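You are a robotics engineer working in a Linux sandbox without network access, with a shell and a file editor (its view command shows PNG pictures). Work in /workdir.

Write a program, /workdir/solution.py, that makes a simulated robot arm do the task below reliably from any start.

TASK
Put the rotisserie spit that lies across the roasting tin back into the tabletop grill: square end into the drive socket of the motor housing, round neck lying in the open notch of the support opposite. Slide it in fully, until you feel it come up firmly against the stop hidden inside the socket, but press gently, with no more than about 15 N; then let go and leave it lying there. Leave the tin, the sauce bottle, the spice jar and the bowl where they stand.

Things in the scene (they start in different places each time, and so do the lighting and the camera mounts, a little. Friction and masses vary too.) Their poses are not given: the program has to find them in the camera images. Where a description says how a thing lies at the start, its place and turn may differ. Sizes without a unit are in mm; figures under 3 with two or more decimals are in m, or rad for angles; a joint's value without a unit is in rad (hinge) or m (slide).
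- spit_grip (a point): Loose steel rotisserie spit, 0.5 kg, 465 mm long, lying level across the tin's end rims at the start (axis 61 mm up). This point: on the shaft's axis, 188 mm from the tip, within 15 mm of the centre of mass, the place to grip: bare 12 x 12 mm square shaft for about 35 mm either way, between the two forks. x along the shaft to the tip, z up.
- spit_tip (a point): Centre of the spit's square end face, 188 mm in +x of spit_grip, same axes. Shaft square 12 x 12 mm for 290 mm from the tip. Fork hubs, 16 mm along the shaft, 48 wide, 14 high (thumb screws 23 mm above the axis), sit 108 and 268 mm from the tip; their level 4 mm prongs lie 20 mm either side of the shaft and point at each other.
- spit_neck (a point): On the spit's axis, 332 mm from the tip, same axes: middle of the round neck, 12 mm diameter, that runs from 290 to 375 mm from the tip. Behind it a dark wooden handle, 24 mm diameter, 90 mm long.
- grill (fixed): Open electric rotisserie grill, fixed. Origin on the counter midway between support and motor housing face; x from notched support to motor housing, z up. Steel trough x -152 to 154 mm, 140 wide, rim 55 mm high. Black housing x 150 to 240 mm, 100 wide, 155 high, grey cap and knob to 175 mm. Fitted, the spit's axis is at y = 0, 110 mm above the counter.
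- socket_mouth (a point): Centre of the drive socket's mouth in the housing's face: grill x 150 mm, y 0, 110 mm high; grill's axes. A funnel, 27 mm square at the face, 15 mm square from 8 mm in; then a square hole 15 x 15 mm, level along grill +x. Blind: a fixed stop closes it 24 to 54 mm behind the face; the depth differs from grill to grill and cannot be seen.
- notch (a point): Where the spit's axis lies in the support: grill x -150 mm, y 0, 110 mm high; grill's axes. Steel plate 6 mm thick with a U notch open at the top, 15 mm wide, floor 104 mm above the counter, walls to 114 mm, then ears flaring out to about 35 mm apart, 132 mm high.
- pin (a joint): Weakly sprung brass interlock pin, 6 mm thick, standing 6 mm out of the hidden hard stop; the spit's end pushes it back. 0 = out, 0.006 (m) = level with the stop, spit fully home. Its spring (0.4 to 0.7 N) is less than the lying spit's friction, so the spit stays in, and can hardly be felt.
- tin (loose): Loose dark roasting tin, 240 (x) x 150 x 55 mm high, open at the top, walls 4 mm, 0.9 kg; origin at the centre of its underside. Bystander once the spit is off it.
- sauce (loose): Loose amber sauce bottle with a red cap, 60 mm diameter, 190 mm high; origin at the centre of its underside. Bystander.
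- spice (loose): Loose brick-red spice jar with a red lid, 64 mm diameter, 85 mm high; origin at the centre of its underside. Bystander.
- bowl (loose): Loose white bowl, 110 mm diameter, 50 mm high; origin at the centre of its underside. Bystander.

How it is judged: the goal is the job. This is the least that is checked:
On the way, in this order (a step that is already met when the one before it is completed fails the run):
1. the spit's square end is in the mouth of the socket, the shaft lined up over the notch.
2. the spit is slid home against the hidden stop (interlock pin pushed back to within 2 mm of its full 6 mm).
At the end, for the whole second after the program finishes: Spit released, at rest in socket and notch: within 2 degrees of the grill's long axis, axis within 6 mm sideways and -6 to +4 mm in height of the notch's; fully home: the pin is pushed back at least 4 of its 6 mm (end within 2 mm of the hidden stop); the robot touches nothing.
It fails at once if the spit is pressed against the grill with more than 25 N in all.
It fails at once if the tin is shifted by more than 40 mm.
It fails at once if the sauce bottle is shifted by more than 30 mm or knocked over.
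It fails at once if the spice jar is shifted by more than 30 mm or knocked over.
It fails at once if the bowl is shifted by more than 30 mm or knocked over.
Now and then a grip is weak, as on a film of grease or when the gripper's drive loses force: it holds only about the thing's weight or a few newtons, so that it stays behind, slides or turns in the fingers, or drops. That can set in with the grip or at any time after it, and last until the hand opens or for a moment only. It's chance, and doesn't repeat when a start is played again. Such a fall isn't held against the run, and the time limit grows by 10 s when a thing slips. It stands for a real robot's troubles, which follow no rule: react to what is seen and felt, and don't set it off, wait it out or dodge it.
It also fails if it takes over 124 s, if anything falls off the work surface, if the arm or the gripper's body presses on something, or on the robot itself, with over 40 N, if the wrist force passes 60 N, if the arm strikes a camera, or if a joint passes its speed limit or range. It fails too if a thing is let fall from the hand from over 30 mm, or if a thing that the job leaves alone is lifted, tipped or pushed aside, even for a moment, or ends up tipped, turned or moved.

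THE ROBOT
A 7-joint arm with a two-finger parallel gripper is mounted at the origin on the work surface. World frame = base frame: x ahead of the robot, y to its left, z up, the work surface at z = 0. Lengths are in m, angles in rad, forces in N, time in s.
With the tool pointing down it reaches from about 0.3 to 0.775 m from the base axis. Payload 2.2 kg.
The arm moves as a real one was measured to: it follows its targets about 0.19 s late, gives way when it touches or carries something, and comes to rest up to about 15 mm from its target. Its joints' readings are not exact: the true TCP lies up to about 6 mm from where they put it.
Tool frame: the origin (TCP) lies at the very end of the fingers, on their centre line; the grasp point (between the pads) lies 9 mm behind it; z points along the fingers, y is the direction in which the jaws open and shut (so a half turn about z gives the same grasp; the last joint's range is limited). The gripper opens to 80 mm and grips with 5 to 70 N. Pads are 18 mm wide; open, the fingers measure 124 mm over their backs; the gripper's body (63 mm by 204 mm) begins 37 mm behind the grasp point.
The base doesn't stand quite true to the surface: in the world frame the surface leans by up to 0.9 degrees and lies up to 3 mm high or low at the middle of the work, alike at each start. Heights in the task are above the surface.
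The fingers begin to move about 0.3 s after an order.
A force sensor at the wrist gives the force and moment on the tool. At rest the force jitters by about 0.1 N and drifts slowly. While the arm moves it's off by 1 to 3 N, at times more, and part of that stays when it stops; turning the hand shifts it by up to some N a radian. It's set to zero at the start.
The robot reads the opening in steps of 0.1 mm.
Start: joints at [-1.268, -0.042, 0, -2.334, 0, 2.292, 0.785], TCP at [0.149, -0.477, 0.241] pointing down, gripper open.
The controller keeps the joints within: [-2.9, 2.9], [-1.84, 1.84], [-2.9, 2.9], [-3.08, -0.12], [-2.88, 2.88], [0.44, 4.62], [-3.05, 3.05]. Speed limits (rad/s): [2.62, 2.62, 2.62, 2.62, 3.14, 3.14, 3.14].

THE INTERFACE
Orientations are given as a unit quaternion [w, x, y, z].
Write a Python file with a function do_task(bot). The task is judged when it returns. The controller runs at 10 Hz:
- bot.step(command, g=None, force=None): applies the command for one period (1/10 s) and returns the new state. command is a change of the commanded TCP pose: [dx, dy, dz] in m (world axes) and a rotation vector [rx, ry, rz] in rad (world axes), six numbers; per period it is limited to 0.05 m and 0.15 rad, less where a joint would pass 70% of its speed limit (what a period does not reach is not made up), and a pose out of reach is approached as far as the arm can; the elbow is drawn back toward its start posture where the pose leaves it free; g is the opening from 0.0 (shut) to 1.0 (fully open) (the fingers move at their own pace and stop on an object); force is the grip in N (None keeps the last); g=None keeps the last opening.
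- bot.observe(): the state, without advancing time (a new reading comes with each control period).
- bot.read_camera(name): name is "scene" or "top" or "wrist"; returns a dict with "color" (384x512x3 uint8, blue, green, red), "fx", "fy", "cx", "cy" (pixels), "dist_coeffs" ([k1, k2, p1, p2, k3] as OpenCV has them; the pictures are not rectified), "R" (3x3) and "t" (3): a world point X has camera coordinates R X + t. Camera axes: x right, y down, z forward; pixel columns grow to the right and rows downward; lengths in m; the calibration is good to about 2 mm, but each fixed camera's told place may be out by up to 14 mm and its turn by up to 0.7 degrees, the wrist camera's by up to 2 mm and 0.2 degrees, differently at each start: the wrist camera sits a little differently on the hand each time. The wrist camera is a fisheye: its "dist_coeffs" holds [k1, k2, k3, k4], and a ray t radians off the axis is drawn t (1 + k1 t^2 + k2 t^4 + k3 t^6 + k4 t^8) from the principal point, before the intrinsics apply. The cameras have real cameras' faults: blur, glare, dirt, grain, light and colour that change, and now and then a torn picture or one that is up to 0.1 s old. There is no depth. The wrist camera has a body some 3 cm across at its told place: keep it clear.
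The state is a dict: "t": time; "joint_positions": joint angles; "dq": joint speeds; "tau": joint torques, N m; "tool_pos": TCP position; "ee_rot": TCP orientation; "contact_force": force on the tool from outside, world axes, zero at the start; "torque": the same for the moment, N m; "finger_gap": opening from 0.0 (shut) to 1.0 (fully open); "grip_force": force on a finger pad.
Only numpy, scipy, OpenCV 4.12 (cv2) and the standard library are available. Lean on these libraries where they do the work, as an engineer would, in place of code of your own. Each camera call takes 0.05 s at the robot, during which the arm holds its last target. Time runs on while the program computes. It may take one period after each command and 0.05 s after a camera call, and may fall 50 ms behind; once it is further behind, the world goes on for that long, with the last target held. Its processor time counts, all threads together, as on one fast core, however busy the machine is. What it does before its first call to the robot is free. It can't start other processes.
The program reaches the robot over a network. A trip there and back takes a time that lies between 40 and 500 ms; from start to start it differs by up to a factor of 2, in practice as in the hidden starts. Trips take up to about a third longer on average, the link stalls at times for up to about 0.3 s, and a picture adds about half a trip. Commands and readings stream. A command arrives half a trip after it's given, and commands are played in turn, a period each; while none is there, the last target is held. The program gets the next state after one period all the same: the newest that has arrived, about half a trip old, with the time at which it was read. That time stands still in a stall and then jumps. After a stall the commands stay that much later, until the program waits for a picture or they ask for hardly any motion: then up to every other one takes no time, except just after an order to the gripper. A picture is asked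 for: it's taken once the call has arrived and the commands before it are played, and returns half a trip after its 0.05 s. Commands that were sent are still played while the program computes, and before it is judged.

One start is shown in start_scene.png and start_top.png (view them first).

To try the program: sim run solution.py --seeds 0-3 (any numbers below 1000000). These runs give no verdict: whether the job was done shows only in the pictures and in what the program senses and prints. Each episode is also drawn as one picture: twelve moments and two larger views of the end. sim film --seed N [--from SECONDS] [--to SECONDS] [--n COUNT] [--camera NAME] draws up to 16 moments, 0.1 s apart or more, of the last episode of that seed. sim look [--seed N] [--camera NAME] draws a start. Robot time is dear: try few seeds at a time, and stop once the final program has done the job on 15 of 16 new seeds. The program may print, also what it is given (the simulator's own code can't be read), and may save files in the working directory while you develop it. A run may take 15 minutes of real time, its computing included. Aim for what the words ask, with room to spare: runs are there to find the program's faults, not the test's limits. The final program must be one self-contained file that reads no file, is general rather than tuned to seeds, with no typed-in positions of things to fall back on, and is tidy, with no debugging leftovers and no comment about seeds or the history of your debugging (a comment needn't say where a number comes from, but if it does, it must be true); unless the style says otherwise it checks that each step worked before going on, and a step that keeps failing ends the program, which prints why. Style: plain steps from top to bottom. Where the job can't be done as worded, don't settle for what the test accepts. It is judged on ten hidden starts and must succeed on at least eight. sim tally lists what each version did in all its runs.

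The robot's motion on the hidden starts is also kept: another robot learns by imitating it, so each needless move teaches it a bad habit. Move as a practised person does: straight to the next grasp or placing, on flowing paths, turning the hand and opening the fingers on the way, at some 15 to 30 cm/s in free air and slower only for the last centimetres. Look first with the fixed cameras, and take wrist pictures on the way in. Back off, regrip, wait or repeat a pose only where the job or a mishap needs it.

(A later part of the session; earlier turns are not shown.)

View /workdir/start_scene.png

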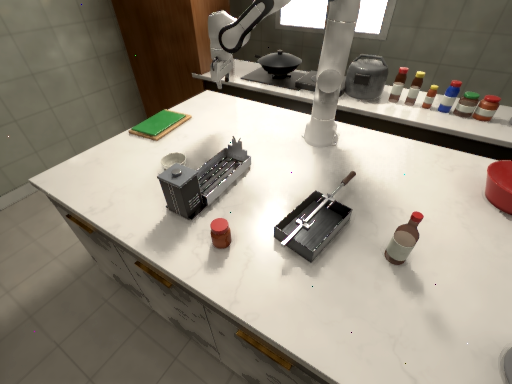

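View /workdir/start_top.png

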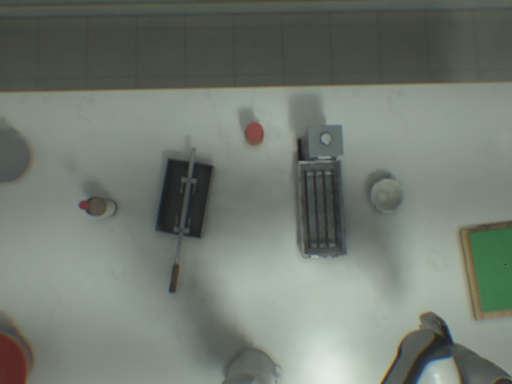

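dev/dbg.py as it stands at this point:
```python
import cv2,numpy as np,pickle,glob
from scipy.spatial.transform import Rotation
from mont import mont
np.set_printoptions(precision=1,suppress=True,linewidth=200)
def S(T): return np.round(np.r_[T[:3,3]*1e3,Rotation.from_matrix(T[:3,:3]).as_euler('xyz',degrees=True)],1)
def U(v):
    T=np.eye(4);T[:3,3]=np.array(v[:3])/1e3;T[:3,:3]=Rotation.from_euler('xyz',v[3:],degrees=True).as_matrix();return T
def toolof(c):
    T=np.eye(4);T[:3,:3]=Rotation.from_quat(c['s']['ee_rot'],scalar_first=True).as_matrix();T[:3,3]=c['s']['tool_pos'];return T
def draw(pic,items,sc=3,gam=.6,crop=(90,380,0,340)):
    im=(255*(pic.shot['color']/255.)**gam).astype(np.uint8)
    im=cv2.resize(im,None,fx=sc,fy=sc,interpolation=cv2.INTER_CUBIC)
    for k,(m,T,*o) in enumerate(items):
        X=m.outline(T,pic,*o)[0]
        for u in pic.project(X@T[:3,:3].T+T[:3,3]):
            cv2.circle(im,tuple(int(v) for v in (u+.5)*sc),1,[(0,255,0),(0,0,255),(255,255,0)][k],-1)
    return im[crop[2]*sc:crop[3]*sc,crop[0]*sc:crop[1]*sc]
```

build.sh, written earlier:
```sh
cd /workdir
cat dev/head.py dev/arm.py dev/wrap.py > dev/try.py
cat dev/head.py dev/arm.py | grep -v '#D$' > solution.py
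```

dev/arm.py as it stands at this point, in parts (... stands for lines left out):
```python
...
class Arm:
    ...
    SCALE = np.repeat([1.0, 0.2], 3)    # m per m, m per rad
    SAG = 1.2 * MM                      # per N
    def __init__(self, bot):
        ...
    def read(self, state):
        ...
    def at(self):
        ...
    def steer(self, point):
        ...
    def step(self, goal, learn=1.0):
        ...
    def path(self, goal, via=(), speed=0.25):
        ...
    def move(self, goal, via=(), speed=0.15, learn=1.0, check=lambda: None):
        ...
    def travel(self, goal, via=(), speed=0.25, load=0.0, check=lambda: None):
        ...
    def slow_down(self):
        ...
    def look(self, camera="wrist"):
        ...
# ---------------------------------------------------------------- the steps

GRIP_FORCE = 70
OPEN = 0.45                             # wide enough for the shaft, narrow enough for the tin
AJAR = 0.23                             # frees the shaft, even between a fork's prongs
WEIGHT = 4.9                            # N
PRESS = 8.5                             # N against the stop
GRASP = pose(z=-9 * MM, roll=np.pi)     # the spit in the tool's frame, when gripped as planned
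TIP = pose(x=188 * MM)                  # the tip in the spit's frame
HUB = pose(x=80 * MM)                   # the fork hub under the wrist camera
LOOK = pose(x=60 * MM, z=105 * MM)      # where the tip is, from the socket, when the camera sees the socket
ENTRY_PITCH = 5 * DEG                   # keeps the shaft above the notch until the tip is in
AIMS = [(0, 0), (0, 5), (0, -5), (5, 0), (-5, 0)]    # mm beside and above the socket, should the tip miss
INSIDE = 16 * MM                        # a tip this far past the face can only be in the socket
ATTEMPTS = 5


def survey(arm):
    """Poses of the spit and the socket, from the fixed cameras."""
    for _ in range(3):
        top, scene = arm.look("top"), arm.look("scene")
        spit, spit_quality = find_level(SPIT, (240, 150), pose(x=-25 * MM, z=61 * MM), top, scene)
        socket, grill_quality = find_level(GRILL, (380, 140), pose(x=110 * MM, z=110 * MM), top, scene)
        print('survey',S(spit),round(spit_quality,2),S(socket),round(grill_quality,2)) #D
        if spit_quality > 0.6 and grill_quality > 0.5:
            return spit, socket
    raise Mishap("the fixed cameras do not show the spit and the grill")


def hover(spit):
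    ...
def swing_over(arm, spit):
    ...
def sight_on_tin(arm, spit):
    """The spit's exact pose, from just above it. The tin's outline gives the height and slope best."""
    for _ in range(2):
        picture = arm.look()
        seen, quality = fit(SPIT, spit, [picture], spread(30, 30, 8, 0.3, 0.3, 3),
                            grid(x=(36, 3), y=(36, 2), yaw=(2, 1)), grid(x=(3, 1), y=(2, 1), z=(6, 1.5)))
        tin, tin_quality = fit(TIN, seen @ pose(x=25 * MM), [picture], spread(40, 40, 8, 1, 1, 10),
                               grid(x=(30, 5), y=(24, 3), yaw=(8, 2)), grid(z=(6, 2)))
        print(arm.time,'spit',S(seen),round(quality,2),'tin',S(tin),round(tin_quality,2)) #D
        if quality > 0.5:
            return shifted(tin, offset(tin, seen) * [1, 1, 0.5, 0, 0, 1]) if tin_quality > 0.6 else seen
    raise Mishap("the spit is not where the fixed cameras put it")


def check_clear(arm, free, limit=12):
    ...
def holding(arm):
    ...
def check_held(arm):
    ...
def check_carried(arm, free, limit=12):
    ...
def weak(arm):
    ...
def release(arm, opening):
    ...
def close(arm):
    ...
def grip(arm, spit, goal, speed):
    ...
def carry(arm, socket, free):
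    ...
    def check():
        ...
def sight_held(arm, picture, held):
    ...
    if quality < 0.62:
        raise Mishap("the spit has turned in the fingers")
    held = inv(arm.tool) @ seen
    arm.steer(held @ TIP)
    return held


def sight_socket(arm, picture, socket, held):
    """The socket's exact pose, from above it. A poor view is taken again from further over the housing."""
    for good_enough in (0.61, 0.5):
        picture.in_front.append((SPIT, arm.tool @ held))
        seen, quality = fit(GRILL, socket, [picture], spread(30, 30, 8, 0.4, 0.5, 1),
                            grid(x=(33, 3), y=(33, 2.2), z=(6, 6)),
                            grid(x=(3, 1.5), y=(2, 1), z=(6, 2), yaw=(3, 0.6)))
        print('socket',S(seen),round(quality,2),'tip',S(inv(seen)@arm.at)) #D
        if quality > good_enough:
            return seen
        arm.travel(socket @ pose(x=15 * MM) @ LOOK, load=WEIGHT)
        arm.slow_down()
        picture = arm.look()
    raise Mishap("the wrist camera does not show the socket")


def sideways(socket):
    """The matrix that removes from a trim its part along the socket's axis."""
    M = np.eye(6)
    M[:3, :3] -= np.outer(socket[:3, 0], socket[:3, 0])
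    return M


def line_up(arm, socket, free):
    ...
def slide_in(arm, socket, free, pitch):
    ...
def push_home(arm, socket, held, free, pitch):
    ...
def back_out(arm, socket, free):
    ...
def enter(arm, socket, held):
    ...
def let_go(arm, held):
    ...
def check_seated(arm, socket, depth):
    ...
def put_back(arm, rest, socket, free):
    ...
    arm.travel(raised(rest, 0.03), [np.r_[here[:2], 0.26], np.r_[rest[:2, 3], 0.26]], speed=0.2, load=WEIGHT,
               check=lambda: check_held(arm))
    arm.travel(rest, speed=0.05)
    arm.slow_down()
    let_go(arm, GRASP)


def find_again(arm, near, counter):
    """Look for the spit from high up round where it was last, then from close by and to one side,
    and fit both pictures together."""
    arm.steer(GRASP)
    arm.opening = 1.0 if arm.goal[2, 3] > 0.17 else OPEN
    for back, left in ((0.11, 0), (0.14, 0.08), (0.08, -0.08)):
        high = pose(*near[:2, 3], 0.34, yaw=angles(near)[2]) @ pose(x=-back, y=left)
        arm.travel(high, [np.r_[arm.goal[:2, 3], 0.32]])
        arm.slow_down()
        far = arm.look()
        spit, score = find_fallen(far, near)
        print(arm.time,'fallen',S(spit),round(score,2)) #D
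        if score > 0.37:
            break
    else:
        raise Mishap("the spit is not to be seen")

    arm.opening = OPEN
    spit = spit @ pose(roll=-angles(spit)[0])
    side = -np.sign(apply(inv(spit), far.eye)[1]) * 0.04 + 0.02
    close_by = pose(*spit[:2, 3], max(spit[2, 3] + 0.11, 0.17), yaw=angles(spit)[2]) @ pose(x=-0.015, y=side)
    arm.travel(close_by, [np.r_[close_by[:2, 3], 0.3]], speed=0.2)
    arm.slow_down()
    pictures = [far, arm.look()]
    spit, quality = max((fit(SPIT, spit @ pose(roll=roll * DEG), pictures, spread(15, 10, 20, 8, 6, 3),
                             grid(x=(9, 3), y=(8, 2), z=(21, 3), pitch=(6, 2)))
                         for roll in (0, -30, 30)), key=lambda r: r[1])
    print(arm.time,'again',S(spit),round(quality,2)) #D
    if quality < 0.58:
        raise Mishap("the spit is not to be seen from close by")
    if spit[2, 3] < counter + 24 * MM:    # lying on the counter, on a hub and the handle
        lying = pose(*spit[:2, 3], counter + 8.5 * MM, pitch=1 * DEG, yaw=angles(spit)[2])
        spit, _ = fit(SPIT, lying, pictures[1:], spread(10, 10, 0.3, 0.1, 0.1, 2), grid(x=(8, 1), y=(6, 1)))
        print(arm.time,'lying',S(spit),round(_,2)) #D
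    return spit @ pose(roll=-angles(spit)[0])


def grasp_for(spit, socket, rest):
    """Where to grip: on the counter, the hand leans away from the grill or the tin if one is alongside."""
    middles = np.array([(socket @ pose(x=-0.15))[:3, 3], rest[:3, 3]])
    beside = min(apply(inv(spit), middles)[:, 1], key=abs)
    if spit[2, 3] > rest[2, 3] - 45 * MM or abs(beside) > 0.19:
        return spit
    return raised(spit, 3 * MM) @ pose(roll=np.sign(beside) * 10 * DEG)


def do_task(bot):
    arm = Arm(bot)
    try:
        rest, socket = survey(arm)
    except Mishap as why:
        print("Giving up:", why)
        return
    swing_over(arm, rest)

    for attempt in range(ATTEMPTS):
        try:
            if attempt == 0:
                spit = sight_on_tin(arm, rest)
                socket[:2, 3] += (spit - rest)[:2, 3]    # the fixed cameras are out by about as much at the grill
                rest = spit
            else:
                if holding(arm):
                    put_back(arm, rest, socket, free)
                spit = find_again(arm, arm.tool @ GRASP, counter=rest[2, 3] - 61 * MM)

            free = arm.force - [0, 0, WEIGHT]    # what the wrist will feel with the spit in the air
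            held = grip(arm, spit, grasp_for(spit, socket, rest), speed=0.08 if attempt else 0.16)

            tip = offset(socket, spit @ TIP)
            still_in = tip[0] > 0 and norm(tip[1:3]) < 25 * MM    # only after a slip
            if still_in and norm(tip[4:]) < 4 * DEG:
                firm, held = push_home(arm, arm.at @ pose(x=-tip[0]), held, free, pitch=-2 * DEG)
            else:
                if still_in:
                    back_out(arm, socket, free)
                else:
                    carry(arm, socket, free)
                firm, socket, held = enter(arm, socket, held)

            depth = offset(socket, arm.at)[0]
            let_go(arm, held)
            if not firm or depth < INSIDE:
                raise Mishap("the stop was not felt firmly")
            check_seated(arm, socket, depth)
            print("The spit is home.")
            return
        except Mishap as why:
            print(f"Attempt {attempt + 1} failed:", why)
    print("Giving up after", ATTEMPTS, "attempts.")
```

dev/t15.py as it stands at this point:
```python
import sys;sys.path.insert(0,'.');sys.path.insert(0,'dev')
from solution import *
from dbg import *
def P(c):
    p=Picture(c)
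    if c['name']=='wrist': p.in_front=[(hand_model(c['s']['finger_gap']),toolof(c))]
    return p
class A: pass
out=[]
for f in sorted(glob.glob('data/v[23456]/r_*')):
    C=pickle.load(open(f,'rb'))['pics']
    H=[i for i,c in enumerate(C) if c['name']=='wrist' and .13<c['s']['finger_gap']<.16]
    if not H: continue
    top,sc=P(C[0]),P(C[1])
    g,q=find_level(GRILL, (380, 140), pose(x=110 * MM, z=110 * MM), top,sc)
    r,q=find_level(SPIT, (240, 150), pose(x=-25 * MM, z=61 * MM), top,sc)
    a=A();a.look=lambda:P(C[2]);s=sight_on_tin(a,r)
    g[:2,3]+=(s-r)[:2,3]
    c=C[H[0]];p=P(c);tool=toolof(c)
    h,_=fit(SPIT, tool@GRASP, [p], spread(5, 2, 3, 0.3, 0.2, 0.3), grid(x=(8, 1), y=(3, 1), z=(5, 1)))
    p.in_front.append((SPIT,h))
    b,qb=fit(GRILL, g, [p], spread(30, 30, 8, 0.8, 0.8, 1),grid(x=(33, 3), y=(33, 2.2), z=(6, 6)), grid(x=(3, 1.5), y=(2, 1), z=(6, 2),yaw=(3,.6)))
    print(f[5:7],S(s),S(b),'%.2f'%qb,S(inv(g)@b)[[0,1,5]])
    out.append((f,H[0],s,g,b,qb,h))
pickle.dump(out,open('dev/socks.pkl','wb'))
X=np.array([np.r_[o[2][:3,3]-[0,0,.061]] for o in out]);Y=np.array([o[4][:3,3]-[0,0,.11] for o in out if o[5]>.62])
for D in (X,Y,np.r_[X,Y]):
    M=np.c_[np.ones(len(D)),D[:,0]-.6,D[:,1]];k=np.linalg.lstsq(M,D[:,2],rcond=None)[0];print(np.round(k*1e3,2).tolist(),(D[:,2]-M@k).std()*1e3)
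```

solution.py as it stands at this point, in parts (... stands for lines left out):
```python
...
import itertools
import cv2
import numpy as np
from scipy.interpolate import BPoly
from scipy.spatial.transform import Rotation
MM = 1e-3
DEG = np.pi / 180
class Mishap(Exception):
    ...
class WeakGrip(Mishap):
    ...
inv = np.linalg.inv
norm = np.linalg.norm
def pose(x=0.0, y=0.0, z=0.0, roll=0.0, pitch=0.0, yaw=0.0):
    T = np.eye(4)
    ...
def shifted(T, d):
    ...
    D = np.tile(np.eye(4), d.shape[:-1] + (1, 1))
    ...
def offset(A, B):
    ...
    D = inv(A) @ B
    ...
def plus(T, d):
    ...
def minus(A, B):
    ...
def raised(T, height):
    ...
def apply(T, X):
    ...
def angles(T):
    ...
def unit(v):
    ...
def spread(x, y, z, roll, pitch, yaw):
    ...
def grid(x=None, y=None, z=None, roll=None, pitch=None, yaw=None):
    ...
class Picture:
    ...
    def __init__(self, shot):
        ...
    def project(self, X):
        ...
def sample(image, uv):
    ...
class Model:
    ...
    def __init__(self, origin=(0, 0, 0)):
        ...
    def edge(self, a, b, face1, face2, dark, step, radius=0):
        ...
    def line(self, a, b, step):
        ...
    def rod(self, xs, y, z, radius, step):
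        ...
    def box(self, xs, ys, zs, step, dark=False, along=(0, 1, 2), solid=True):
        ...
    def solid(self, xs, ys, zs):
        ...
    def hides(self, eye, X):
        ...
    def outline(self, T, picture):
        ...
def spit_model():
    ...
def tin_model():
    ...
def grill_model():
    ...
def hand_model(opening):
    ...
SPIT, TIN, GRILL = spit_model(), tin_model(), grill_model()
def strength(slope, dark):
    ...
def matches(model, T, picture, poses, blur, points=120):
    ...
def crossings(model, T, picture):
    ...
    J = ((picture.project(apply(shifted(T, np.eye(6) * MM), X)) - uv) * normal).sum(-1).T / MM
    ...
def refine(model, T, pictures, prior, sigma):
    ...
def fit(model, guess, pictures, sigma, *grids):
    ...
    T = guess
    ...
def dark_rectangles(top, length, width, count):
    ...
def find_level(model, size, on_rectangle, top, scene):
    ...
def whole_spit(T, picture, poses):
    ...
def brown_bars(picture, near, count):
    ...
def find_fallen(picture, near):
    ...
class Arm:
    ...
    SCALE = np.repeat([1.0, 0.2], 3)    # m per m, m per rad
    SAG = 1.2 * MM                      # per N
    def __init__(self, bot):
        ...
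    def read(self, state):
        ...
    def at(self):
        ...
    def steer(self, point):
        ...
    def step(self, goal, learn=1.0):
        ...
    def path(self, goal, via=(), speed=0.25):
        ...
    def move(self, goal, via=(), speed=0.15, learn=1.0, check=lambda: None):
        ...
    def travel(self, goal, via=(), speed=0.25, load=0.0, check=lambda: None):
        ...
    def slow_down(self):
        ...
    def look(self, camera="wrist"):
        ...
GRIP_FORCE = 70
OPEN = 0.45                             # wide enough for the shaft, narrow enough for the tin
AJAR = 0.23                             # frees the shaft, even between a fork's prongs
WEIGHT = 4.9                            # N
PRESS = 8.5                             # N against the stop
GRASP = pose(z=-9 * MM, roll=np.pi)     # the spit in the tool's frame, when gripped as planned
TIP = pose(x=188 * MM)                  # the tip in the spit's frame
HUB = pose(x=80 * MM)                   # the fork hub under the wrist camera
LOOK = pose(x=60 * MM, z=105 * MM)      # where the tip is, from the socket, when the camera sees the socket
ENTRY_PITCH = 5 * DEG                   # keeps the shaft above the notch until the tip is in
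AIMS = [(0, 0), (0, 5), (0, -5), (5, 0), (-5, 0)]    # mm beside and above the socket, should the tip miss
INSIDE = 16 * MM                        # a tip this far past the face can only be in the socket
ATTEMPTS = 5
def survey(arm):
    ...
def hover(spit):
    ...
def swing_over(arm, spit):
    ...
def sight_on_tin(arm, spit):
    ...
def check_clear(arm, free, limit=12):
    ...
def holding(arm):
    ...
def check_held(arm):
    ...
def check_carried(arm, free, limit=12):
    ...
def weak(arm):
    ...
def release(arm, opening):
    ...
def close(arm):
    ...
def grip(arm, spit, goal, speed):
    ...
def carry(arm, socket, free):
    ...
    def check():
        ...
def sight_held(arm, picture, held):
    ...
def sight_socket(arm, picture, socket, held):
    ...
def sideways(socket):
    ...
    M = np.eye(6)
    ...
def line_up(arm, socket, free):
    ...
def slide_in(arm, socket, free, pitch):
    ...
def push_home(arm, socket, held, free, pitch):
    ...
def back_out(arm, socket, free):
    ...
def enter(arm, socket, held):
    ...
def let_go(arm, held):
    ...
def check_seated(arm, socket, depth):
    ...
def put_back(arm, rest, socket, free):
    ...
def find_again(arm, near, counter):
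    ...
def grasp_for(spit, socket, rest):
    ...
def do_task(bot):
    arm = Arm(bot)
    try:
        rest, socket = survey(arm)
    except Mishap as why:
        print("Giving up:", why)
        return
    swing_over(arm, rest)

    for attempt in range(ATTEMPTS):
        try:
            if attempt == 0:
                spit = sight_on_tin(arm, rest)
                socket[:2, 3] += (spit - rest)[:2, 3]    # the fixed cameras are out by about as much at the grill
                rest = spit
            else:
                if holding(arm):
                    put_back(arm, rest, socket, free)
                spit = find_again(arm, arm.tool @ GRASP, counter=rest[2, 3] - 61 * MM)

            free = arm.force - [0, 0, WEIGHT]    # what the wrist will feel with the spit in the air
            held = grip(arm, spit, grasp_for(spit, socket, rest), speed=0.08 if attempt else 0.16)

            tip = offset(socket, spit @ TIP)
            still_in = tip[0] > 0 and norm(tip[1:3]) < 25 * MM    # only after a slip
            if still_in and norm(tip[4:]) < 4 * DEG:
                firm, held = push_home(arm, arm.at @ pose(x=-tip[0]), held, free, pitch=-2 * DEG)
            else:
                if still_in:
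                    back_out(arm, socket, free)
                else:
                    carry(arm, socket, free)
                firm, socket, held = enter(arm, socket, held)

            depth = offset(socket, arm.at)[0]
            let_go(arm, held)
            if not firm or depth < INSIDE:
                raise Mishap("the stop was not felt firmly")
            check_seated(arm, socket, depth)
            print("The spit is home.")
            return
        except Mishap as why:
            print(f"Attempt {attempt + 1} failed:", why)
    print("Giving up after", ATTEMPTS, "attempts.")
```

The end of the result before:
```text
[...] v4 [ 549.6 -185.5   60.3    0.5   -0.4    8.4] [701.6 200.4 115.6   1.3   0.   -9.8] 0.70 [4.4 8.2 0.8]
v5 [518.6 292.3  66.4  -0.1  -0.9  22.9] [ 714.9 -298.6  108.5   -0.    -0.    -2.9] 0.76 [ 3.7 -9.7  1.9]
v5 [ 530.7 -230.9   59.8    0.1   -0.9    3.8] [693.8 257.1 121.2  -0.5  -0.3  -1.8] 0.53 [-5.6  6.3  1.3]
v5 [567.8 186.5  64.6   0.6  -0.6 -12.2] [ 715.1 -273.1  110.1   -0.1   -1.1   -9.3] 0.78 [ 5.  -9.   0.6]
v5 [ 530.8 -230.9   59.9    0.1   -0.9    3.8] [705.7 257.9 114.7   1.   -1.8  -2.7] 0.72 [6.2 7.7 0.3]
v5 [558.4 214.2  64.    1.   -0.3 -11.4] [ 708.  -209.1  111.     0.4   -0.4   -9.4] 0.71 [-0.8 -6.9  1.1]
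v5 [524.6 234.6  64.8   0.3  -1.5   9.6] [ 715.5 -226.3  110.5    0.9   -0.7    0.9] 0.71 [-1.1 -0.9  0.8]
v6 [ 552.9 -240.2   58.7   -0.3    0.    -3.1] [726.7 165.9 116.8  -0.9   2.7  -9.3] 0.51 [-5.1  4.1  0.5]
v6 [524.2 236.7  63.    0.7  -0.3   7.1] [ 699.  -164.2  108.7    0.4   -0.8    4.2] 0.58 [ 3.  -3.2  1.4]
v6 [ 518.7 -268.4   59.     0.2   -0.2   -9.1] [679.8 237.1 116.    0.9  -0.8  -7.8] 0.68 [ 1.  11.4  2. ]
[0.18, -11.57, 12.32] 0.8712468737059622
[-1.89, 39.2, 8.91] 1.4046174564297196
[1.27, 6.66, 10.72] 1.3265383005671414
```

```bash
cd /workdir && python3 - <<'E'
s=open('dev/arm.py').read()
def R(a,b):
    global s
    assert s.count(a)==1,(s.count(a),a)
    s=s.replace(a,b)
a=s.index("def sight_socket"); b=s.index("def sideways")
s=s[:a]+'''def sight_socket(arm, picture, socket, held):
    """The socket's exact pose, from above it."""
    for _ in range(2):
        picture.in_front.append((SPIT, arm.tool @ held))
        seen, quality = fit(GRILL, over_counter(socket, 110 * MM), [picture], spread(30, 30, 2, 0.25, 0.25, 1),
                            grid(x=(24, 2), y=(24, 2)), grid(x=(3, 1), y=(2, 1), z=(2, 2), yaw=(2.4, 0.6)))
        print('socket',S(seen),round(quality,2),'tip',S(inv(seen)@arm.at)) #D
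        if quality > 0.43:
            return seen
        picture = arm.look()
    raise Mishap("the wrist camera does not show the socket")


'''+s[b:]
R('''def survey(arm):''','''def over_counter(T, height):
    """The pose T made level with the counter, at a height above it."""
    return COUNTER @ pose(*offset(COUNTER, T)[:2], height, yaw=angles(T)[2])


def survey(arm):''')
R("            return spit, socket\n","            return over_counter(spit, 61 * MM), over_counter(socket, 110 * MM)\n")
R("GRASP = pose(z=-9","COUNTER = pose(0.6, 0, 1.3 * MM, roll=0.6 * DEG, pitch=-0.45 * DEG)    # its lean, measured with the wrist camera\nGRASP = pose(z=-9")
R("spread(40, 40, 8, 1, 1, 10)","spread(40, 40, 8, 0.4, 0.4, 10)")
R("def find_again(arm, near, counter):","def find_again(arm, near):")
R('''    if spit[2, 3] < counter + 24 * MM:    # lying on the counter, on a hub and the handle
        lying = pose(*spit[:2, 3], counter + 8.5 * MM, pitch=1 * DEG, yaw=angles(spit)[2])
''','''    if on_counter(spit):    # then it rests on a hub and the handle
        lying = over_counter(spit, 8.5 * MM) @ pose(pitch=1 * DEG)
''')
R("def find_again(arm, near):",'''def on_counter(spit):
    return offset(COUNTER, spit)[2] < 24 * MM


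def find_again(arm, near):''')
R("if spit[2, 3] > rest[2, 3] - 45 * MM or abs(beside) > 0.19:","if not on_counter(spit) or abs(beside) > 0.19:")
R(", counter=rest[2, 3] - 61 * MM)",")")
R('''                socket[:2, 3] += (spit - rest)[:2, 3]    # the fixed cameras are out by about as much at the grill
''','''                # The fixed cameras are out by about as much at the grill as at the tin.
                socket = plus(socket, minus(spit, rest) * [1, 1, 0, 0, 0, 1])
''')
open('dev/arm.py','w').write(s)
E
sh dev/build.sh; cat > dev/t16.py <<'E'
import sys;sys.path.insert(0,'.');sys.path.insert(0,'dev')
from solution import *
import solution
from dbg import *
def P(c):
    p=Picture(c)
    if c['name']=='wrist': p.in_front=[(hand_model(c['s']['finger_gap']),toolof(c))]
    return p
class A: pass
Q=[]
def f2(*a):
    r=fit(*a);Q.append(r[1]);return r
solution.fit=f2
for f,i,s,g,b,qb,h in pickle.load(open('dev/socks.pkl','rb')):
    C=pickle.load(open(f,'rb'))['pics'];o=[]
    for j in ([i,i+1] if 'v6' in f and qb<.6 else [i]):
        a=A();a.tool=toolof(C[j]);a.look=lambda:P(C[j])
        n=sight_socket(a,P(C[j]),g@pose(yaw=.7*DEG),inv(toolof(C[i]))@h)
        print(f[5:7],S(n),'%.2f (%.2f)'%(Q[-1],qb),S(inv(b)@n))
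E
python3 dev/t16.py
```

```text
v2 [ 677.2 -238.7  110.3    0.7   -0.6    2.7] 0.65 (0.60) [-0.8  0.3 -1.9  0.7 -2.2  0.4]
v2 [684.4 198.1 113.6   0.9  -0.4  -9.2] 0.65 (0.65) [-0.   0.1 -0.1 -0.2  0.1 -0.1]
v2 [ 655.8 -211.5  110.2    0.7   -0.7   10.5] 0.77 (0.78) [-0.  -0.  -0.3 -0.1  0.1 -0.1]
v2 [730.9 242.6 114.5   0.9  -0.4  -9.7] 0.69 (0.69) [-0.1 -0.  -0.  -0.3  0.1 -0.1]
v2 [ 668.9 -281.   107.     0.6   -0.6   -4.5] 0.73 (0.73) [-0.  -0.1  0.   0.5  0.2  0.2]
v2 [ 698.6 -242.3  109.7    0.7   -0.2   -5.4] 0.59 (0.59) [-0.1 -0.   0.4  0.4 -0.2  0.1]
v2 [724.7 223.5 115.3   0.7  -0.5  -2.5] 0.75 (0.76) [ 0.1  0.  -0.5 -0.2  0.2 -0.1]
v2 [684.5 198.1 113.2   0.8  -0.4  -9.2] 0.69 (0.69) [-0.   0.   0.2 -0.1 -0.1 -0.1]
v3 [ 705.2 -165.   110.     0.5   -0.6    6.8] 0.72 (0.72) [-0.1 -0.   0.2  0.2  0.   0.1]
v3 [700.3 279.  112.8   0.6  -0.8   7.3] 0.77 (0.78) [-0.  -0.  -0.4 -0.   0.3 -0. ]
v3 [652.3 221.8 110.4   0.7  -0.4 -10. ] 0.77 (0.77) [-0.4 -0.1  1.8  0.1 -0.4  0. ]
v4 [ 683.2 -212.3  110.3    0.7   -0.6    8.9] 0.71 (0.71) [ 0.  -0.  -0.1 -0.2  0.  -0. ]
v4 [ 707.2 -295.8  110.     0.7   -0.3   -6.5] 0.70 (0.70) [-0.1 -0.   0.4  0.1 -0.1  0. ]
v4 [ 678.6 -278.6  109.6    0.6   -0.5   -4.8] 0.70 (0.71) [-0.1 -0.   0.2  0.2  0.   0.1]
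v4 [701.8 200.5 115.3   1.   -0.2 -10.1] 0.68 (0.70) [ 0.1  0.1 -0.3 -0.4 -0.3 -0.3]
v5 [ 714.7 -298.7  109.2    0.4   -0.3   -2.7] 0.76 (0.76) [-0.2 -0.1  0.8  0.4 -0.2  0.1]
v5 [697.6 262.  110.4   0.5  -0.4  -1.6] 0.54 (0.53) [  3.6   5.1 -10.8   1.   -0.2   0.2]
v5 [ 715.  -273.1  109.8    0.5   -0.7   -9.1] 0.77 (0.78) [-0.1  0.  -0.4  0.6  0.4  0.2]
v5 [705.5 258.  113.8   0.7  -0.9  -2.7] 0.71 (0.72) [-0.2  0.  -0.9 -0.2  0.9 -0. ]
v5 [ 708.  -209.1  110.9    0.6   -0.4   -9.3] 0.71 (0.71) [ 0.  -0.  -0.1  0.2  0.   0.1]
v5 [ 715.4 -226.2  110.3    0.8   -0.5    0.8] 0.71 (0.71) [-0.   0.  -0.1 -0.2  0.1 -0.1]
v6 [728.2 166.2 117.3   1.1   0.2  -8.5] 0.49 (0.51) [ 1.3  0.5  0.5  1.9 -2.5  0.7]
v6 [728.6 167.  113.7   0.8  -0.   -9. ] 0.50 (0.51) [ 1.8  1.4 -3.   1.7 -2.7  0.2]
v6 [ 698.9 -164.3  109.     0.6   -0.7    4.3] 0.58 (0.58) [-0.1 -0.   0.2  0.2  0.2  0.1]
v6 [ 698.9 -164.4  109.5    0.6   -0.6    4.3] 0.55 (0.58) [-0.2 -0.2  0.8  0.3  0.3  0.1]
v6 [679.8 237.1 115.7   0.8  -0.5  -7.8] 0.67 (0.68) [-0.   0.  -0.3 -0.1  0.3 -0. ]
```

```bash
cd /workdir && sed -i 's|            print("The spit is home.")|            print(f"The spit is home, {depth / MM:.0f} mm deep.")|' dev/arm.py && sh dev/build.sh && awk 'length>120{print FILENAME": "FNR": "length}' solution.py; python3 -m pyflakes solution.py 2>&1 | head; grep -n 'DEBUG\|S(\|#D\|seed' solution.py; wc -l solution.py; sed -n '/^def find_fallen/,$p' solution.py
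```

```text
solution.py: 357: 124
solution.py: 387: 124
solution.py:871:49: undefined name 'free'
897 solution.py
def find_fallen(picture, near):
    """Pose and score of a spit that lies anyhow below the wrist camera: first its handle, by
    colour, then the height and direction at which the rest matches the edges."""
    results = [(near, 0.0)]
    for bar in brown_bars(picture, near, count=2):
        ray = bar[:3, 3] - picture.eye
        handles = np.array([plus(bar, np.r_[ray * (z - bar[2, 3]) / ray[2], 0, 0, 0]) for z in np.arange(0.01, 0.16, 0.01)])
        from_handle = pose(x=232 * MM)
        poses = shifted(handles[:, None], grid(x=(6, 6), pitch=(21, 3), yaw=(12, 0.75))).reshape(-1, 4, 4) @ from_handle
        tip_height = poses[:, 2, 3] + 188 * MM * poses[:, 2, 0]
        poses = poses[(tip_height > -0.015) & (tip_height < 0.2)]
        for i in np.argsort(-whole_spit(bar @ from_handle, picture, poses))[:10]:
            T, _ = refine(SPIT, poses[i], [picture], poses[i], spread(10, 5, 10, 5, 4, 2))
            results.append((T, whole_spit(T, picture, T[None])[0]))
    return max(results, key=lambda r: r[1])




# ---------------------------------------------------------------- the arm

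class Arm:
    """Steers a point fixed to the hand. The arm stops short of its targets, so a trim is learnt
    from the readings and added to them."""

    SCALE = np.repeat([1.0, 0.2], 3)    # m per m, m per rad
    SAG = 1.2 * MM                      # per N

    def __init__(self, bot):
        self.bot = bot
        self.read(bot.observe())
        self.point = np.eye(4)
        self.goal = self.sent = self.tool
        self.trail, self.trims = [self.goal], [np.zeros(6)]
        self.opening = 1.0

    def read(self, state):
        self.state, self.time = state, state["t"]
        self.tool = np.eye(4)
        self.tool[:3, :3] = Rotation.from_quat(state["ee_rot"], scalar_first=True).as_matrix()
        self.tool[:3, 3] = state["tool_pos"]
        self.force = np.array(state["contact_force"])
        self.gap = state["finger_gap"] * 80 * MM

    @property
    def at(self):
        return self.tool @ self.point

    def steer(self, point):
        """From now on goals are poses of this frame, given in the tool's frame."""
        self.goal = self.goal @ inv(self.point) @ point
        self.point, self.trail = point, [self.goal]
        self.trims = [minus(self.sent @ point, self.goal)]

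    def step(self, goal, learn=1.0):
        """One period towards goal; learn (a number, or a matrix) scales what the trim takes in."""
        self.goal, self.trail = goal, self.trail[-8:] + [goal]
        trim, before = self.trims[-1], self.time
        target = plus(goal, trim) @ inv(self.point)
        self.read(self.bot.step(minus(target, self.sent), self.opening, GRIP_FORCE))
        self.sent = target
        if self.time > before:
            # The arm lags, so its error is taken from the nearest point of the recent path,
            # less the trim that has not had time to act.
            off = np.array([minus(T, self.at) for T in self.trail]) * self.SCALE
            legs = np.diff(off, axis=0)
            u = np.clip(-(off[:-1] * legs).sum(1) / ((legs ** 2).sum(1) + 1e-12), 0, 1)
            near = off[:-1] + u[:, None] * legs
            error = np.clip(near[norm(near, axis=1).argmin()], -8 * MM, 8 * MM) / self.SCALE
            change = np.repeat([0.3, 0.1], 3) * (error - (trim - self.trims[0]))
            trim = np.clip((trim + np.dot(learn, change)) * self.SCALE, -0.02, 0.02) / self.SCALE
        self.trims = self.trims[-6:] + [trim]

    def path(self, goal, via=(), speed=0.25):
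        """Goals, one per period, along a Bezier curve with the control points via."""
        start, u = self.goal, np.linspace(0, 1, 100)
        curve = BPoly(np.array([start[:3, 3], *via, goal[:3, 3]])[:, None], [0, 1])(u)
        length = np.r_[0, norm(np.diff(curve, axis=0), axis=1).cumsum()] + u * 1e-9
        turn = minus(goal, start)[3:]
        seconds = max(length[-1] / speed + 0.6 * min(1, length[-1] / 0.08) ** 0.5, norm(turn) / 0.6, 0.3)
        t = np.arange(0.05, seconds, 0.1)
        pace = np.sin(np.minimum(np.minimum(t, seconds - t) / 0.8, 1) * np.pi / 2)
        for w in np.interp(pace.cumsum() / pace.sum() * length[-1], length, u):
            T = plus(start, np.r_[0, 0, 0, turn * w * w * (3 - 2 * w)])
            T[:3, 3] = [np.interp(w, u, c) for c in curve.T]
            yield T

    def move(self, goal, via=(), speed=0.15, learn=1.0, check=lambda: None):
        """A move whose end must be exact."""
        for T in self.path(goal, via, speed):
            self.step(T, learn)
            check()

    def travel(self, goal, via=(), speed=0.25, load=0.0, check=lambda: None):
        """A move through free air. The old trim fades, leaving one for the sag under the load (N)."""
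        for T in self.path(goal, via, speed):
            self.trims = [0.8 * self.trims[-1] + 0.2 * np.array([0, 0, load * self.SAG, 0, 0, 0])]
            self.step(T, learn=0)
            check()

    def slow_down(self):
        """Hold the goal until the arm will have stopped by the time a picture is taken."""
        for _ in range(12):
            before, then = self.tool, self.time
            self.step(self.goal, learn=0)
            if norm(minus(self.tool, before)[:3]) < 0.06 * (self.time - then):
                return

    def look(self, camera="wrist"):
        picture = Picture(self.bot.read_camera(camera))
        self.read(self.bot.observe())
        if camera == "wrist":
            picture.in_front.append((hand_model(self.state["finger_gap"]), self.tool))
        return picture


# ---------------------------------------------------------------- the steps

GRIP_FORCE = 70
OPEN = 0.45                             # wide enough for the shaft, narrow enough for the tin
AJAR = 0.23                             # frees the shaft, even between a fork's prongs
WEIGHT = 4.9                            # N
PRESS = 8.5                             # N against the stop
COUNTER = pose(0.6, 0, 1.3 * MM, roll=0.6 * DEG, pitch=-0.45 * DEG)    # its lean, measured with the wrist camera
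GRASP = pose(z=-9 * MM, roll=np.pi)     # the spit in the tool's frame, when gripped as planned
TIP = pose(x=188 * MM)                  # the tip in the spit's frame
HUB = pose(x=80 * MM)                   # the fork hub under the wrist camera
LOOK = pose(x=60 * MM, z=105 * MM)      # where the tip is, from the socket, when the camera sees the socket
ENTRY_PITCH = 5 * DEG                   # keeps the shaft above the notch until the tip is in
AIMS = [(0, 0), (0, 5), (0, -5), (5, 0), (-5, 0)]    # mm beside and above the socket, should the tip miss
INSIDE = 16 * MM                        # a tip this far past the face can only be in the socket
ATTEMPTS = 5


def over_counter(T, height):
    """The pose T made level with the counter, at a height above it."""
    return COUNTER @ pose(*offset(COUNTER, T)[:2], height, yaw=angles(T)[2])


def survey(arm):
    """Poses of the spit and the socket, from the fixed cameras."""
    for _ in range(3):
        top, scene = arm.look("top"), arm.look("scene")
        spit, spit_quality = find_level(SPIT, (240, 150), pose(x=-25 * MM, z=61 * MM), top, scene)
        socket, grill_quality = find_level(GRILL, (380, 140), pose(x=110 * MM, z=110 * MM), top, scene)
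        if spit_quality > 0.6 and grill_quality > 0.5:
            return over_counter(spit, 61 * MM), over_counter(socket, 110 * MM)
    raise Mishap("the fixed cameras do not show the spit and the grill")


def hover(spit):
    return raised(spit @ pose(x=-15 * MM), 0.1)


def swing_over(arm, spit):
    """From the start to over the spit, in an arc round the base that stays above the grill."""
    arm.steer(GRASP)
    arm.opening = OPEN
    here, there = arm.goal[:3, 3], hover(spit)[:3, 3]
    bend = 4 / 3 * np.tan((np.arctan2(there[1], there[0]) - np.arctan2(here[1], here[0])) / 4)
    leave = here + bend * np.cross([0, 0, 1], here)
    arrive = there - 0.6 * bend * np.cross([0, 0, 1], there) + [0, 0, 0.11]
    arm.travel(hover(spit), [leave, arrive], speed=0.28)
    arm.slow_down()


def sight_on_tin(arm, spit):
    """The spit's exact pose, from just above it. The tin's outline gives the height and slope best."""
    for _ in range(2):
        picture = arm.look()
        seen, quality = fit(SPIT, spit, [picture], spread(30, 30, 8, 0.3, 0.3, 3),
                            grid(x=(36, 3), y=(36, 2), yaw=(2, 1)), grid(x=(3, 1), y=(2, 1), z=(6, 1.5)))
        tin, tin_quality = fit(TIN, seen @ pose(x=25 * MM), [picture], spread(40, 40, 8, 0.4, 0.4, 10),
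                               grid(x=(30, 5), y=(24, 3), yaw=(8, 2)), grid(z=(6, 2)))
        if quality > 0.5:
            return shifted(tin, offset(tin, seen) * [1, 1, 0.5, 0, 0, 1]) if tin_quality > 0.6 else seen
    raise Mishap("the spit is not where the fixed cameras put it")


def check_clear(arm, free, limit=12):
    if norm(arm.force - free) > limit:
        raise Mishap("the hand ran into something")


def holding(arm):
    return arm.opening == 0 and 8 * MM < arm.gap < 19 * MM


def check_held(arm):
    if not holding(arm):
        raise Mishap("the spit is not in the fingers")


def check_carried(arm, free, limit=12):
    check_held(arm)
    check_clear(arm, free, limit)


def weak(arm):
    return holding(arm) and arm.state["grip_force"] < 0.7 * GRIP_FORCE


def release(arm, opening):
    arm.opening = opening
    for _ in range(30):
        arm.step(arm.goal, learn=0)
        if arm.gap > 15 * MM:
            return
    raise Mishap("the fingers do not open")


def close(arm):
    """Shut the fingers on the shaft, and once more if they do not come up to their force."""
    for _ in range(3):
        arm.opening, pressing = 0.0, 0
        for tick in range(30):
            before = arm.time
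            arm.step(arm.goal, learn=tick < 5)
            pressing += arm.time > before and arm.gap < 19 * MM and arm.state["grip_force"] > 1
            if pressing == 3 or arm.gap < 8 * MM:
                break
        if not weak(arm):
            break
        print("The grip is weak; gripping again.")
        release(arm, AJAR)
    check_held(arm)


def grip(arm, spit, goal, speed):
    """Go down to goal and close on the shaft. Returns the spit's pose in the tool's frame."""
    free = arm.force
    arm.move(goal, [raised(goal, 0.1)[:3, 3], raised(goal, 0.05)[:3, 3]], speed, check=lambda: check_clear(arm, free))
    for _ in range(25):
        if (np.abs(offset(goal, arm.at)[:3]) < np.array([9, 6, 10]) * MM).all():
            break
        arm.step(goal)
        check_clear(arm, free)
    close(arm)
    held = shifted(GRASP, offset(arm.at, spit) * [1, 0, 1, 0, 1, 0])
    arm.steer(held @ TIP)
    return held


def carry(arm, socket, free):
    """Up and across, to where the wrist camera sees the socket. If the grip fails as the spit is
    only just rising, it is set down and gripped again."""
    start, trims = arm.goal, arm.trims
    here, there = start[:3, 3], (socket @ LOOK)[:3, 3]
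    top = there[2] + 0.02
    if abs(apply(inv(socket), here)[1]) < 0.15:    # close to the housing: rise clear of it first
        via = [np.r_[here[:2], top], np.r_[here[:2] - 0.04 * socket[:2, 0], top], np.r_[here[:2], top]]
    else:
        via = [np.r_[here[:2], top], np.r_[(here[:2] + there[:2]) / 2, top]]

    def check():
        check_carried(arm, free, limit=16)
        if weak(arm) and norm(arm.goal[:3, 3] - here) < 0.07:
            raise WeakGrip("the grip keeps failing")

    for tries_left in (2, 1, 0):
        try:
            arm.travel(socket @ LOOK, via, load=WEIGHT, check=check)
            break
        except WeakGrip:
            if not tries_left:
                raise
            print("The grip has weakened; setting the spit down and gripping again.")
            arm.trims = trims
            arm.move(start, learn=0)
            arm.slow_down()
            release(arm, AJAR)
            close(arm)
    arm.slow_down()


def sight_held(arm, picture, held):
    """The spit's pose in the tool's frame: checked, and searched afresh if it has slipped."""
    check_held(arm)
    expected = arm.tool @ held
    seen, quality = fit(SPIT, expected, [picture], spread(5, 2, 3, 0.3, 0.2, 0.3), grid(x=(8, 1), y=(3, 1), z=(3, 1)))
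    sunk = abs(offset(expected @ HUB, seen @ HUB)[2]) > 4.5 * MM
    if sunk or quality < 0.72:
        fits = [(seen, quality + (-0.02 if sunk else 0.03))]
        for pitch in range(-20, 21, 5):
            fits.append(fit(SPIT, expected @ pose(pitch=pitch * DEG), [picture], spread(30, 2, 1, 0.3, 15, 0.3),
                            grid(x=(32, 2), y=(1.5, 1.5), pitch=(2, 1)), grid(x=(3, 1), pitch=(1, 0.5))))
        # The hub's lower edges mimic a spit that dips further, so dipping counts against a fit.
        seen, quality = max(fits, key=lambda f: f[1] - 0.004 * offset(expected, f[0])[4] / DEG)
    if quality < 0.62:
        raise Mishap("the spit has turned in the fingers")
    held = inv(arm.tool) @ seen
    arm.steer(held @ TIP)
    return held


def sight_socket(arm, picture, socket, held):
    """The socket's exact pose, from above it."""
    for _ in range(2):
        picture.in_front.append((SPIT, arm.tool @ held))
        seen, quality = fit(GRILL, over_counter(socket, 110 * MM), [picture], spread(30, 30, 2, 0.25, 0.25, 1),
                            grid(x=(24, 2), y=(24, 2)), grid(x=(3, 1), y=(2, 1), z=(2, 2), yaw=(2.4, 0.6)))
        if quality > 0.43:
            return seen
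        picture = arm.look()
    raise Mishap("the wrist camera does not show the socket")


def sideways(socket):
    """The matrix that removes from a trim its part along the socket's axis."""
    M = np.eye(6)
    M[:3, :3] -= np.outer(socket[:3, 0], socket[:3, 0])
    return M


def line_up(arm, socket, free):
    """Back past the housing and down, ending with the tip heading for the mouth."""
    via = apply(socket, np.array([[-42, 0, 110], [-45, 0, 5]]) * MM)
    arm.move(socket @ pose(x=-4 * MM, pitch=ENTRY_PITCH), via, learn=sideways(socket),
             check=lambda: check_carried(arm, free))


def slide_in(arm, socket, free, pitch):
    """Feed the tip in, lay the neck into the notch and push. True if the spit came up firmly against
    something. The target never leads the hand by more than lead, which bounds the force however
    late the readings are."""
    asked = apply(inv(socket), plus(arm.goal, arm.trims[-1])[:3, 3])[0]
    arm.trims = [sideways(socket) @ trim for trim in arm.trims]
    lead, give, dragged, firm, history = 22 * MM, np.zeros(2), 0.0, False, []
    for tick in range(150):
        check_held(arm)
        depth, *aside = apply(inv(socket), arm.at[:3, 3])
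        force = (arm.force - free) @ socket[:3, :3]
        push = -force[0]
        if history and push > 3 and depth > 15 * MM:
            dragged += depth - history[-1][1]
        history.append((arm.time, depth, push))
        recent = np.array([h for h in history if h[0] > arm.time - 0.45])
        stalled = np.ptp(recent[:, 0]) > 0.25 and np.ptp(recent[:, 1]) < 0.8 * MM
        pressing = stalled and asked > depth + lead - 2 * MM
        firm = pressing and recent[-3:, 2].min() > PRESS - 2 and (pitch <= 0 or pitch == ENTRY_PITCH)
        if firm or dragged > 10 * MM or depth > 64 * MM:
            break

        if pressing or push > PRESS + 2:
            lead = np.clip(lead + (0.25 * (PRESS - push) if push > 2.5 else 0.3) * MM, 8 * MM, 36 * MM)
        if depth > 4 * MM or pitch < ENTRY_PITCH:
            pitch -= 0.8 * DEG    # runs on below zero while the arm catches up
        if depth > 0:    # yield to whatever socket and notch do beyond bearing some of the weight
            give += 0.35 * MM * (force[1:] - np.clip(force[1:], [-1.5, -1], [1.5, 3.5]))
        advance = 3 * MM * (1 if depth > -2 * MM or asked < 0 else np.clip(2 - norm(aside) / (3 * MM), 0, 1))
        asked = min(asked + advance, depth + lead, 35 * MM if pitch > -1.5 * DEG else np.inf)
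        arm.step(socket @ pose(asked, *give, pitch=max(pitch, 0)), learn=sideways(socket) * (depth < 0))
    for x in np.linspace(asked, min(asked, depth + 8 * MM), 3)[1:]:    # ease off without drawing back
        arm.step(socket @ pose(x, *give, pitch=max(pitch, 0)), learn=0)
    return firm


def push_home(arm, socket, held, free, pitch):
    """Slide in and look how the spit sits now; if it has tilted in the fingers, lay it down and push again.
    Returns whether the stop was felt, and held."""
    for _ in range(2):
        firm = slide_in(arm, socket, free, pitch)
        held = sight_held(arm, arm.look(), held)
        pitch = offset(socket, arm.at)[4]
        if pitch < 3 * DEG or offset(socket, arm.at)[0] < INSIDE:
            break
    return firm, held


def back_out(arm, socket, free):
    """Away from the housing's face and up again to look."""
    arm.move(socket @ pose(x=-15 * MM, pitch=ENTRY_PITCH), speed=0.05, learn=0)
    via = apply(socket, np.array([[-42, 0, 15], [-42, 0, 110]]) * MM)
    arm.travel(socket @ LOOK, via, speed=0.14, load=WEIGHT, check=lambda: check_carried(arm, free, limit=16))
    arm.slow_down()


def enter(arm, socket, held):
    """From above the housing into the socket. Returns whether the stop was felt, and socket and held as last seen."""
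    for y, z in AIMS:
        picture, free = arm.look(), arm.force
        held = sight_held(arm, picture, held)
        socket = sight_socket(arm, picture, socket, held)
        aim = socket @ pose(y=y * MM, z=z * MM)
        line_up(arm, aim, free)
        firm, held = push_home(arm, aim, held, free, ENTRY_PITCH)
        if offset(socket, arm.at)[0] > INSIDE:
            return firm, aim, held
        print("The tip has missed the socket; backing out.")
        back_out(arm, socket, free)
    raise Mishap("the tip keeps missing the socket")


def let_go(arm, held):
    """Open and rise."""
    arm.steer(GRASP)
    release(arm, OPEN if abs(offset(GRASP, held)[0]) < 22 * MM else AJAR)
    _, _, yaw = angles(arm.goal)
    arm.travel(pose(*arm.goal[:2, 3], arm.goal[2, 3] + 0.1, yaw=yaw), speed=0.2)
    arm.slow_down()


def check_seated(arm, socket, depth):
    """The spit must lie in socket and notch, as deep as when it was pressed home."""
    home = socket @ pose(x=depth) @ inv(TIP)
    seen, quality = fit(SPIT, home, [arm.look()], spread(9, 8, 6, 1, 0.7, 2),
                        grid(x=(10, 2), y=(9, 1.5), z=(9, 3), yaw=(2, 1)), grid(x=(1, 1), z=(4, 1)))
    x, y, z, _, pitch, yaw = offset(home, seen)
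    if quality < 0.55 or x < -6 * MM or max(abs(y), abs(z)) > 14 * MM or max(abs(pitch), abs(yaw)) > 3.5 * DEG:
        raise Mishap("the spit does not lie home in the grill")


def put_back(arm, rest, socket, free):
    """Lay a spit that sits badly in the fingers back on the tin, whose rims level it."""
    if norm(offset(socket @ pose(x=20 * MM), arm.at)[:3]) < 55 * MM:
        back_out(arm, socket, free)
    arm.steer(GRASP)
    here = arm.goal[:3, 3]
    arm.travel(raised(rest, 0.03), [np.r_[here[:2], 0.26], np.r_[rest[:2, 3], 0.26]], speed=0.2, load=WEIGHT,
               check=lambda: check_held(arm))
    arm.travel(rest, speed=0.05)
    arm.slow_down()
    let_go(arm, GRASP)


def on_counter(spit):
    return offset(COUNTER, spit)[2] < 24 * MM


def find_again(arm, near):
    """Look for the spit from high up round where it was last, then from close by and to one side,
    and fit both pictures together."""
    arm.steer(GRASP)
    arm.opening = 1.0 if arm.goal[2, 3] > 0.17 else OPEN
    for back, left in ((0.11, 0), (0.14, 0.08), (0.08, -0.08)):
        high = pose(*near[:2, 3], 0.34, yaw=angles(near)[2]) @ pose(x=-back, y=left)
        arm.travel(high, [np.r_[arm.goal[:2, 3], 0.32]])
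        arm.slow_down()
        far = arm.look()
        spit, score = find_fallen(far, near)
        if score > 0.37:
            break
    else:
        raise Mishap("the spit is not to be seen")

    arm.opening = OPEN
    spit = spit @ pose(roll=-angles(spit)[0])
    side = -np.sign(apply(inv(spit), far.eye)[1]) * 0.04 + 0.02
    close_by = pose(*spit[:2, 3], max(spit[2, 3] + 0.11, 0.17), yaw=angles(spit)[2]) @ pose(x=-0.015, y=side)
    arm.travel(close_by, [np.r_[close_by[:2, 3], 0.3]], speed=0.2)
    arm.slow_down()
    pictures = [far, arm.look()]
    spit, quality = max((fit(SPIT, spit @ pose(roll=roll * DEG), pictures, spread(15, 10, 20, 8, 6, 3),
                             grid(x=(9, 3), y=(8, 2), z=(21, 3), pitch=(6, 2)))
                         for roll in (0, -30, 30)), key=lambda r: r[1])
    if quality < 0.58:
        raise Mishap("the spit is not to be seen from close by")
    if on_counter(spit):    # then it rests on a hub and the handle
        lying = over_counter(spit, 8.5 * MM) @ pose(pitch=1 * DEG)
        spit, _ = fit(SPIT, lying, pictures[1:], spread(10, 10, 0.3, 0.1, 0.1, 2), grid(x=(8, 1), y=(6, 1)))
    return spit @ pose(roll=-angles(spit)[0])


def grasp_for(spit, socket, rest):
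    """Where to grip: on the counter, the hand leans away from the grill or the tin if one is alongside."""
    middles = np.array([(socket @ pose(x=-0.15))[:3, 3], rest[:3, 3]])
    beside = min(apply(inv(spit), middles)[:, 1], key=abs)
    if not on_counter(spit) or abs(beside) > 0.19:
        return spit
    return raised(spit, 3 * MM) @ pose(roll=np.sign(beside) * 10 * DEG)


def do_task(bot):
    arm = Arm(bot)
    try:
        rest, socket = survey(arm)
    except Mishap as why:
        print("Giving up:", why)
        return
    swing_over(arm, rest)

    for attempt in range(ATTEMPTS):
        try:
            if attempt == 0:
                spit = sight_on_tin(arm, rest)
                # The fixed cameras are out by about as much at the grill as at the tin.
                socket = plus(socket, minus(spit, rest) * [1, 1, 0, 0, 0, 1])
                rest = spit
            else:
                if holding(arm):
                    put_back(arm, rest, socket, free)
                spit = find_again(arm, arm.tool @ GRASP)

            free = arm.force - [0, 0, WEIGHT]    # what the wrist will feel with the spit in the air
            held = grip(arm, spit, grasp_for(spit, socket, rest), speed=0.08 if attempt else 0.16)

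            tip = offset(socket, spit @ TIP)
            still_in = tip[0] > 0 and norm(tip[1:3]) < 25 * MM    # only after a slip
            if still_in and norm(tip[4:]) < 4 * DEG:
                firm, held = push_home(arm, arm.at @ pose(x=-tip[0]), held, free, pitch=-2 * DEG)
            else:
                if still_in:
                    back_out(arm, socket, free)
                else:
                    carry(arm, socket, free)
                firm, socket, held = enter(arm, socket, held)

            depth = offset(socket, arm.at)[0]
            let_go(arm, held)
            if not firm or depth < INSIDE:
                raise Mishap("the stop was not felt firmly")
            check_seated(arm, socket, depth)
            print(f"The spit is home, {depth / MM:.0f} mm deep.")
            return
        except Mishap as why:
            print(f"Attempt {attempt + 1} failed:", why)
    print("Giving up after", ATTEMPTS, "attempts.")
```

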